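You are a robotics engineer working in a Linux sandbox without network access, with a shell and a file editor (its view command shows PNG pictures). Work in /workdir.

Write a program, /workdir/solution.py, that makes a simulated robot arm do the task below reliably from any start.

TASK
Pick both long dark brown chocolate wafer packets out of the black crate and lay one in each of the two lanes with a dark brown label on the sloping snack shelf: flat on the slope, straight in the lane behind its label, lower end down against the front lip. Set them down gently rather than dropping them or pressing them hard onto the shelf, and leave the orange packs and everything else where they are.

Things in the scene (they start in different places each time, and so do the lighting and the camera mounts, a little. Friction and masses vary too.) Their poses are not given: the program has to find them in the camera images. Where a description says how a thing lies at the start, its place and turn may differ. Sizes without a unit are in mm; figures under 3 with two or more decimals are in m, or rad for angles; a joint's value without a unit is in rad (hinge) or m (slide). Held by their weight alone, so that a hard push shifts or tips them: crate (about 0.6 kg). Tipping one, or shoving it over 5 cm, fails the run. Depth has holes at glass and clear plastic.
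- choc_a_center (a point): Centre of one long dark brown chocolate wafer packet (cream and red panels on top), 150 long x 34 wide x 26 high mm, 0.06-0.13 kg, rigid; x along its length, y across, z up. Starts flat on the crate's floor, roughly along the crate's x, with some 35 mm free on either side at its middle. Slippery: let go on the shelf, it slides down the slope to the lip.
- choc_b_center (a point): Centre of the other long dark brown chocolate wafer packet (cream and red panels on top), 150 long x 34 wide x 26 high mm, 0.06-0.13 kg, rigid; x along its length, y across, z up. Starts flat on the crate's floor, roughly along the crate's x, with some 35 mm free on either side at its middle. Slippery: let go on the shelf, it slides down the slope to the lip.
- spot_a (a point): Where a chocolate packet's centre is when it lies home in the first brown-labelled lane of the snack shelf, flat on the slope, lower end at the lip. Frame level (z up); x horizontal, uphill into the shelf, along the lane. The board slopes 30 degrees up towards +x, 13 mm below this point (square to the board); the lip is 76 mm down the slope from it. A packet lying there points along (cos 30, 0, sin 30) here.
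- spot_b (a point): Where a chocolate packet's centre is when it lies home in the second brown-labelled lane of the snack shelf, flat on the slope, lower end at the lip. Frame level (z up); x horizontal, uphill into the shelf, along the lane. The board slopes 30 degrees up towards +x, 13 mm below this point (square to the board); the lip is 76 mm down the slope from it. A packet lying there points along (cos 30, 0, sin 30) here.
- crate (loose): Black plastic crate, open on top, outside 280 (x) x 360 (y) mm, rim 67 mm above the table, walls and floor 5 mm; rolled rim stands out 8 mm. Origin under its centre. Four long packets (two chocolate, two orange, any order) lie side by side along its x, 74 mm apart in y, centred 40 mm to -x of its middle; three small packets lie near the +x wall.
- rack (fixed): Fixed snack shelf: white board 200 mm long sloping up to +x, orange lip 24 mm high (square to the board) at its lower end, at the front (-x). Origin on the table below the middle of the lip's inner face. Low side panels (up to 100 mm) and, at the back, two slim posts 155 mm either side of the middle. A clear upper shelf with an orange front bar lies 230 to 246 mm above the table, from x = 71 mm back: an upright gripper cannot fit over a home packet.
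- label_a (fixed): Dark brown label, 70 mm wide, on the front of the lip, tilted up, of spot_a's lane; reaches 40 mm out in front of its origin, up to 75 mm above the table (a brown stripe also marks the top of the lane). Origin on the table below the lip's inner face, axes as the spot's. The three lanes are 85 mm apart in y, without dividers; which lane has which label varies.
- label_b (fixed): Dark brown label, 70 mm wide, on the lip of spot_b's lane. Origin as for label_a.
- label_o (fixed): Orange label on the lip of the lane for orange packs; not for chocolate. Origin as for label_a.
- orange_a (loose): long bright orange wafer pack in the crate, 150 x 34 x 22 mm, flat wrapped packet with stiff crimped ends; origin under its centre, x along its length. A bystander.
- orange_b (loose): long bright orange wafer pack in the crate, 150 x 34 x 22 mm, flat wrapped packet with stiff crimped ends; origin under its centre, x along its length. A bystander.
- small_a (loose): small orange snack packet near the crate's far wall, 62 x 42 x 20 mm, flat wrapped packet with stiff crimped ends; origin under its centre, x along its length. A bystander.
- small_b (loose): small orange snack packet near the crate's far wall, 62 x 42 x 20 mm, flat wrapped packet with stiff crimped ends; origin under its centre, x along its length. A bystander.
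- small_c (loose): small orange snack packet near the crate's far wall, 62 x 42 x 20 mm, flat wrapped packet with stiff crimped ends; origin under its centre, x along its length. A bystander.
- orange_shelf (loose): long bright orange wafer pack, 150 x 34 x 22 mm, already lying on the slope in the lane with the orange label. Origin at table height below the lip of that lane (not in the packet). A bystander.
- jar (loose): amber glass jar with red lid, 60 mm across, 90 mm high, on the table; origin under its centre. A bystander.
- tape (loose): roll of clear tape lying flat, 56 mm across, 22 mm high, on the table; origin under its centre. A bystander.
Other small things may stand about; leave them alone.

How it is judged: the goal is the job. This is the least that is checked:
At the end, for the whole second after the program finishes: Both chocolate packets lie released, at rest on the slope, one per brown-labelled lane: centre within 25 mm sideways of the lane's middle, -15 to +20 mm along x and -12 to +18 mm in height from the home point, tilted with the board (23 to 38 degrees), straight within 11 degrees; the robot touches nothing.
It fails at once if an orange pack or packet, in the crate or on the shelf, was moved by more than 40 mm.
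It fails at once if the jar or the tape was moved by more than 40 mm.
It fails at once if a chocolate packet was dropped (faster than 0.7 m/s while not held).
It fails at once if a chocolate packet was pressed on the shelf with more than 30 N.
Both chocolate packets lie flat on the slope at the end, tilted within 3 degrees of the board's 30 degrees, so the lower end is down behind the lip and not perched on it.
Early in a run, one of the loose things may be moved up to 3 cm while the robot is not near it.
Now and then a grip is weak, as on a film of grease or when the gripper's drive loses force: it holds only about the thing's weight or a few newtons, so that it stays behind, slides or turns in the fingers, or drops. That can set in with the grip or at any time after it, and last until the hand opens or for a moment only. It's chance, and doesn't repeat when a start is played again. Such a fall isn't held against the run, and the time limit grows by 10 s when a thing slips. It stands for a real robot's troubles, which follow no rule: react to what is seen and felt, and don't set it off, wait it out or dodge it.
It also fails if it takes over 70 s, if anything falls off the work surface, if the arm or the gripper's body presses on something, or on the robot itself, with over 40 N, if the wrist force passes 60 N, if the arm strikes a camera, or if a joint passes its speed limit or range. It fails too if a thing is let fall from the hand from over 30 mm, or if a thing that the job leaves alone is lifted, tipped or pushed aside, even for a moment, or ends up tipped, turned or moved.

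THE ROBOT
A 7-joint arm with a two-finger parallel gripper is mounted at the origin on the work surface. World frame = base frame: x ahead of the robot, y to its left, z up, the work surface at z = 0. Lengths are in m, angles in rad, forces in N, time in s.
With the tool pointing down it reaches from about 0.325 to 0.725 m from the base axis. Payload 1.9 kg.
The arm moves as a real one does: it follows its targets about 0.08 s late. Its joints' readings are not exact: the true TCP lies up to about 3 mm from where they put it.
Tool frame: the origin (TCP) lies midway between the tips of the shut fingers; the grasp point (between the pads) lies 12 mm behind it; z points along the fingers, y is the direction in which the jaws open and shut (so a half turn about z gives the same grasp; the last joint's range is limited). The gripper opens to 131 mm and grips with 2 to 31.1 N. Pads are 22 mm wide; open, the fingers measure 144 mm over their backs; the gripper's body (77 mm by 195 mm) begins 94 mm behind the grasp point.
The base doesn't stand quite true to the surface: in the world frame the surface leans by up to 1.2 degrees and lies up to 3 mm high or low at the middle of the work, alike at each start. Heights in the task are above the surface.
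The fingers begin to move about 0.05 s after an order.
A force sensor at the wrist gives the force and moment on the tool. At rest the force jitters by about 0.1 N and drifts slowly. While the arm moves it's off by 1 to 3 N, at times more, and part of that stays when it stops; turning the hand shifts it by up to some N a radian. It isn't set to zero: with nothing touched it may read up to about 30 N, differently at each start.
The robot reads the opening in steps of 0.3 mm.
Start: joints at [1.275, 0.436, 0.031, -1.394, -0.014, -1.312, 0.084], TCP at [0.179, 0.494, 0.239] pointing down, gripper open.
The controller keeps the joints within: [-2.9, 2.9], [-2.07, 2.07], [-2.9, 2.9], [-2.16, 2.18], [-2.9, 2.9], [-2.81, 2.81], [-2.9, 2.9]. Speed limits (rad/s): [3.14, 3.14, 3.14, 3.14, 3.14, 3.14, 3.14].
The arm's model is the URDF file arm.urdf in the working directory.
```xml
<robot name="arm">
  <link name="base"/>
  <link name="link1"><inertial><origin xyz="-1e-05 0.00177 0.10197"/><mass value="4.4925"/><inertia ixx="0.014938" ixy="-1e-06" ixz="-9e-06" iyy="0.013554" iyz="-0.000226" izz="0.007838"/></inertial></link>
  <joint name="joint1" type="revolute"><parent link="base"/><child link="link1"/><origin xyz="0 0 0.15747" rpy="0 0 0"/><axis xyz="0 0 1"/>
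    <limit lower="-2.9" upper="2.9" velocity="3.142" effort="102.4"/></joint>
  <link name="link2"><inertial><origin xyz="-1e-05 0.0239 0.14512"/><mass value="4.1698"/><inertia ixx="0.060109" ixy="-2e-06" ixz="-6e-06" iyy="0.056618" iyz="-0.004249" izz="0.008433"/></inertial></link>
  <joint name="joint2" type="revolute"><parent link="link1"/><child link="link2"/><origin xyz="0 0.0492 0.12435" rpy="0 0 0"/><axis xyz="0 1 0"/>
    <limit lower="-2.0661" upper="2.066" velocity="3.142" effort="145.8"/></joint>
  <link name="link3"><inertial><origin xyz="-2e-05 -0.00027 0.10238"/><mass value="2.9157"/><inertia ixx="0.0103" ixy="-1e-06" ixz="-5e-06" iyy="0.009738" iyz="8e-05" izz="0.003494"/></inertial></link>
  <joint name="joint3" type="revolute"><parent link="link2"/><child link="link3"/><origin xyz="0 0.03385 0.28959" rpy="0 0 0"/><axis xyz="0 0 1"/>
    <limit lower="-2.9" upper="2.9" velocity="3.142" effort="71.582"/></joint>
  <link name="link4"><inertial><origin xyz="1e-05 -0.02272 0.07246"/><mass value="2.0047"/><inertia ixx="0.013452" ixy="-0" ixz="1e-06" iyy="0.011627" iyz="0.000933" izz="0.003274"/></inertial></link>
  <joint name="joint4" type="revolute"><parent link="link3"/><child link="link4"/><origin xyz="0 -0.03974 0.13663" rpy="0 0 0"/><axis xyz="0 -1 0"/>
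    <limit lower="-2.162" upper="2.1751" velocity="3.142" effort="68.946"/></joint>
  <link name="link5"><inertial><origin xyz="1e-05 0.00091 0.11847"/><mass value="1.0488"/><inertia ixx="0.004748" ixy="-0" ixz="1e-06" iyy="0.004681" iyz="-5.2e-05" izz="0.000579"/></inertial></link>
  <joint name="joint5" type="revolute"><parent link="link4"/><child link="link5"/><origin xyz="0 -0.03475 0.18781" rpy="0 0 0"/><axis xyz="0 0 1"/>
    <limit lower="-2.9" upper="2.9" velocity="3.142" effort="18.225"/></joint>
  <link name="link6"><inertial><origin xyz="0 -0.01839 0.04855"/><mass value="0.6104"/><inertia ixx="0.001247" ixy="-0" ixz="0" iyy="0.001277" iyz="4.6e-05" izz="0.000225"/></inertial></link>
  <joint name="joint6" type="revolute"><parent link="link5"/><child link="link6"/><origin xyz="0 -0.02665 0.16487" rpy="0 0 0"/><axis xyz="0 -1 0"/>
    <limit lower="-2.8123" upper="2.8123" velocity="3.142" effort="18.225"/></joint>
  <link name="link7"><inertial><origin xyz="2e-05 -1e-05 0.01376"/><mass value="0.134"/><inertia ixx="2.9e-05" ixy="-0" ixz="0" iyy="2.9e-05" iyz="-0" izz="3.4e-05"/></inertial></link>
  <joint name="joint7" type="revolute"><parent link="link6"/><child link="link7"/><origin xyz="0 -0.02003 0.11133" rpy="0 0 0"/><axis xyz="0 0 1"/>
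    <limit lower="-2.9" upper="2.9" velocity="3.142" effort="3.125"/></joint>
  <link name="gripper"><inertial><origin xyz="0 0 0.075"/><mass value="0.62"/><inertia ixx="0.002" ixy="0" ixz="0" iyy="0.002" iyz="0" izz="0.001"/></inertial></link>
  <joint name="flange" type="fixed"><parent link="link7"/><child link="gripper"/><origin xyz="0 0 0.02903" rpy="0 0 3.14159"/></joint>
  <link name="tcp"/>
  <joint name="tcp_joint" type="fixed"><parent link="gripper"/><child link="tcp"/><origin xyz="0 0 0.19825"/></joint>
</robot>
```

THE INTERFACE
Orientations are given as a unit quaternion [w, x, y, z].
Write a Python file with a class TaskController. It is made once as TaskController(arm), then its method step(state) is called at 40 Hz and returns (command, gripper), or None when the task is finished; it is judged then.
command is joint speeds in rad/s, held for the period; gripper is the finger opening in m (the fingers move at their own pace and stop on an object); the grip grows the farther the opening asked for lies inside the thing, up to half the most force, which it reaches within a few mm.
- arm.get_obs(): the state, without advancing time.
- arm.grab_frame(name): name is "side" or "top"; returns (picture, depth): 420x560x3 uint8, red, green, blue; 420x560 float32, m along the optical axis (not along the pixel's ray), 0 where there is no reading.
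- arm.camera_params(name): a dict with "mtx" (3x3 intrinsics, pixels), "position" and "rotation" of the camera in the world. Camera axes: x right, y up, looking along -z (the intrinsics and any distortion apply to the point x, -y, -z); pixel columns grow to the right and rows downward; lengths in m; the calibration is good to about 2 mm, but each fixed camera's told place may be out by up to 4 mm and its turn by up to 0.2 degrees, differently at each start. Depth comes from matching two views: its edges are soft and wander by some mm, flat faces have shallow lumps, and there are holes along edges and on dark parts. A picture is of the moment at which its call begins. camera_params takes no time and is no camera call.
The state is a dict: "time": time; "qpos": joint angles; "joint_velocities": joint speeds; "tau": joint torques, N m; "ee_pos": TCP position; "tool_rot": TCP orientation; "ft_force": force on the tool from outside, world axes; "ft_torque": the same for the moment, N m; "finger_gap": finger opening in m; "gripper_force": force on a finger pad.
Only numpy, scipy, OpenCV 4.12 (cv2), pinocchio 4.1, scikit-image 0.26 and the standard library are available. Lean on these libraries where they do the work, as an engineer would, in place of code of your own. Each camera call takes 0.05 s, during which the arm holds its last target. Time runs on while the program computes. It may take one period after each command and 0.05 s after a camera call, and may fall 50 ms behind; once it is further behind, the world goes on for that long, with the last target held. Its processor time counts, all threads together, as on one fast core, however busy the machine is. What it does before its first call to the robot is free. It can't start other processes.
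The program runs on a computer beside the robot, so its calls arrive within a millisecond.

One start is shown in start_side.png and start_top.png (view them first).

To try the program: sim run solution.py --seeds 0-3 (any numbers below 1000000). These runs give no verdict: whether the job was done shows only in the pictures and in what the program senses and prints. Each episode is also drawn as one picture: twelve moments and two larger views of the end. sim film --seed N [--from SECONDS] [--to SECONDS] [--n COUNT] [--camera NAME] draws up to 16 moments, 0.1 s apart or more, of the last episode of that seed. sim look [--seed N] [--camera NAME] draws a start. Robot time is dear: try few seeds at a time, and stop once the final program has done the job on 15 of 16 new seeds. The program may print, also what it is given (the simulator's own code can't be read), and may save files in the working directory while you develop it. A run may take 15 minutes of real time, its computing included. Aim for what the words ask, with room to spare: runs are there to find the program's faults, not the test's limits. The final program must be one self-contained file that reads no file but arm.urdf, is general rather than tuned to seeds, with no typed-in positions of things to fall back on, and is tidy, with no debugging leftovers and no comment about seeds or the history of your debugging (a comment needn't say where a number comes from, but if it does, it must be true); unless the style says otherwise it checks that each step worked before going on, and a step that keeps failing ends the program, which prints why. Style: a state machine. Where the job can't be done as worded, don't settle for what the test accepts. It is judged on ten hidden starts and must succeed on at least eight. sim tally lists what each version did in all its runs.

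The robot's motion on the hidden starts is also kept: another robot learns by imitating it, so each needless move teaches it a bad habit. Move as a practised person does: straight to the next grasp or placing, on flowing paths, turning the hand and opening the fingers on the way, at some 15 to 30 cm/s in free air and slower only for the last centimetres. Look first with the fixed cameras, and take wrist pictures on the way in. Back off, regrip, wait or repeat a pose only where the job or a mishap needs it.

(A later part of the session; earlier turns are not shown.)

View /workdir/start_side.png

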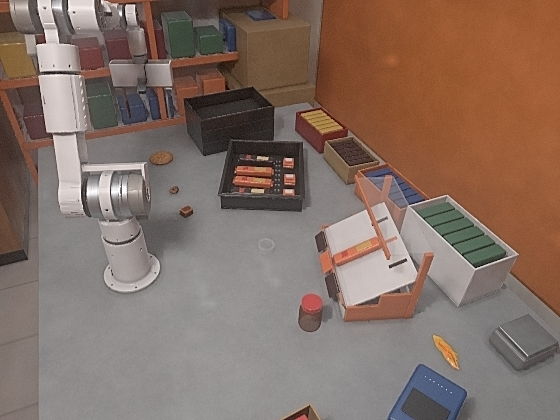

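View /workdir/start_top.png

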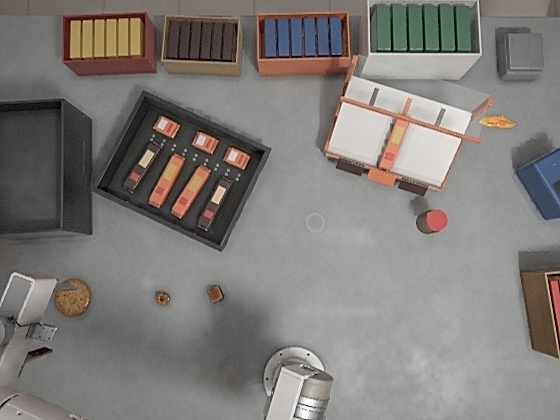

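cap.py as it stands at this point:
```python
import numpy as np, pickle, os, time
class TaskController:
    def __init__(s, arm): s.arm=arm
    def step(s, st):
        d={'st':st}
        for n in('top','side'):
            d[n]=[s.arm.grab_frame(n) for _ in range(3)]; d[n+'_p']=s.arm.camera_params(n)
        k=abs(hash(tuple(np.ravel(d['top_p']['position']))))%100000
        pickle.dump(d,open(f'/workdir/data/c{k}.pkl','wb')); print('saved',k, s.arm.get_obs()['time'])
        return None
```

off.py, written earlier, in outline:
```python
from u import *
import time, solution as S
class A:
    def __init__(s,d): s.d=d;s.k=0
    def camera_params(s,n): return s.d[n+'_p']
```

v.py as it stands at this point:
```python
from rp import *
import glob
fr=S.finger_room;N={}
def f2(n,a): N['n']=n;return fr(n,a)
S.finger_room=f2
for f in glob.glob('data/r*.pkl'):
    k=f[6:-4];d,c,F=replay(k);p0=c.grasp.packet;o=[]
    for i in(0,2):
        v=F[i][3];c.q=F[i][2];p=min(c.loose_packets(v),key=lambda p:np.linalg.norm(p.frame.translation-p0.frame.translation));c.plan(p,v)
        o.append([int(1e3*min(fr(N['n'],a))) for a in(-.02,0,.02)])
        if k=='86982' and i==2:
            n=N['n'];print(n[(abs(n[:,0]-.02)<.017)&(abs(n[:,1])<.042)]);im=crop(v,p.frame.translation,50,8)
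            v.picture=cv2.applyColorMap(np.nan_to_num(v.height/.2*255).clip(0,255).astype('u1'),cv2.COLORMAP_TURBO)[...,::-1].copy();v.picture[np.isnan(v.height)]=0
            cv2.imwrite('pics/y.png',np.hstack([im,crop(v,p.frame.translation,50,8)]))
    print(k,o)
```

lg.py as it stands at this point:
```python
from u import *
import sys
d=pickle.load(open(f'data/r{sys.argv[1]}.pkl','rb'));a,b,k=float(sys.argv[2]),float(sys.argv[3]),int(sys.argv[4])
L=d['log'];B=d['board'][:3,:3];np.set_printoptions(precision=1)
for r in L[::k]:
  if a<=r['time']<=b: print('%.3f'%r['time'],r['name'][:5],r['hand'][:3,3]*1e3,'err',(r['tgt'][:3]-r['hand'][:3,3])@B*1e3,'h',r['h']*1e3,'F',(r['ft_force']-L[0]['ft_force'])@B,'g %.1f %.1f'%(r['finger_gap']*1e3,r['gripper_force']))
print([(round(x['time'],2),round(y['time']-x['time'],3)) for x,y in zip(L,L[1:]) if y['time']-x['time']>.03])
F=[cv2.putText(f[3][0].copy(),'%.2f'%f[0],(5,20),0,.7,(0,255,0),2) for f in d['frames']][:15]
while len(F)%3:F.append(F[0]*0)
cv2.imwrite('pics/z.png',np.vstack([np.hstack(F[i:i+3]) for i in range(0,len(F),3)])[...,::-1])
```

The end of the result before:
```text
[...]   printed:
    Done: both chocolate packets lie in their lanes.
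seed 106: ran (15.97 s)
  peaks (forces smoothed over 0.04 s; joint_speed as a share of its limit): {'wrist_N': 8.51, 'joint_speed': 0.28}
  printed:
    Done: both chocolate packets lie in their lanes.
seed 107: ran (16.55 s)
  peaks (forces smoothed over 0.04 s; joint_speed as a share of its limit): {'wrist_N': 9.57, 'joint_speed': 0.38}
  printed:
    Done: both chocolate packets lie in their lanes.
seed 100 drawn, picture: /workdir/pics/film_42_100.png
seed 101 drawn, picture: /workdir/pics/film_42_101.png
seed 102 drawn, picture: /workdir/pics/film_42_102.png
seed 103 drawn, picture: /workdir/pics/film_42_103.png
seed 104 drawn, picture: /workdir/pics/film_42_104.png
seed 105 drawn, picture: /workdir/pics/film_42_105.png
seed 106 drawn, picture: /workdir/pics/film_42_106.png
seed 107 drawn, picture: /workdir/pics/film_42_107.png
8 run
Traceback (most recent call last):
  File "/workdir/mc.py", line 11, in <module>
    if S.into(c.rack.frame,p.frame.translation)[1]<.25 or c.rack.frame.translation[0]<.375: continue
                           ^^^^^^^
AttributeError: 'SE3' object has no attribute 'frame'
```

```bash
cd /workdir; sed -i 's/range(3)/range(6)/' cap.py; sim run cap.py --seeds 100; mv data/c*.pkl data/s12.pkl
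python - <<'E'
from off import *
T=[]
for i in range(13):
  d=load(i);a=A(d);o=[]
  for a.k in range(len(d['top'])):
    top,side=S.Camera(a,'top').look(),S.Camera(a,'side').look();S.level_cameras([top,side])
    bar=top.in_reach&(abs(top.height-S.BAR_Z)<.02);o.append((int(bar.sum()),S.find_rack(top,side) is not None))
    if i==12: im=top.picture.copy();im[bar]=(0,255,0);T.append(cv2.resize(im[60:260,260:540,::-1],None,fx=2,fy=2))
  print(i,o)
E=[cv2.imread(f'pics/film_42_{k}.png')[675:,:600][50:330,60:560] for k in range(100,108)]
cv2.imwrite('pics/y.png',np.vstack([np.hstack(T[:3]),np.hstack(T[3:])]))
cv2.imwrite('pics/z.png',cv2.resize(np.vstack([np.hstack(E[i:i+2]) for i in range(0,8,2)]),None,fx=1.6,fy=1.6,interpolation=cv2.INTER_CUBIC))
E
```

View /workdir/pics/y.png

View /workdir/pics/z.png

```text
seed 100: ran (1.9 s)
  peaks (forces smoothed over 0.04 s; joint_speed as a share of its limit): {'wrist_N': 0.04, 'joint_speed': 0.0}
  printed:
    saved 93831 0.6
1 run
0 [(530, True), (470, True), (529, True)]
1 [(423, True), (433, True), (505, True)]
2 [(641, True), (630, True), (671, True)]
3 [(481, True), (532, True), (447, True)]
4 [(514, True), (447, True), (524, True)]
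5 [(680, True), (675, True), (632, True)]
6 [(585, True), (510, True), (512, True)]
7 [(697, True), (626, True), (612, True)]
8 [(409, True), (403, True), (446, True)]
9 [(552, True), (521, True), (490, True)]
10 [(483, True), (549, True), (463, True)]
11 [(547, True), (555, True), (509, True)]
12 [(476, False), (371, True), (368, True), (411, True), (471, True), (435, True)]
```

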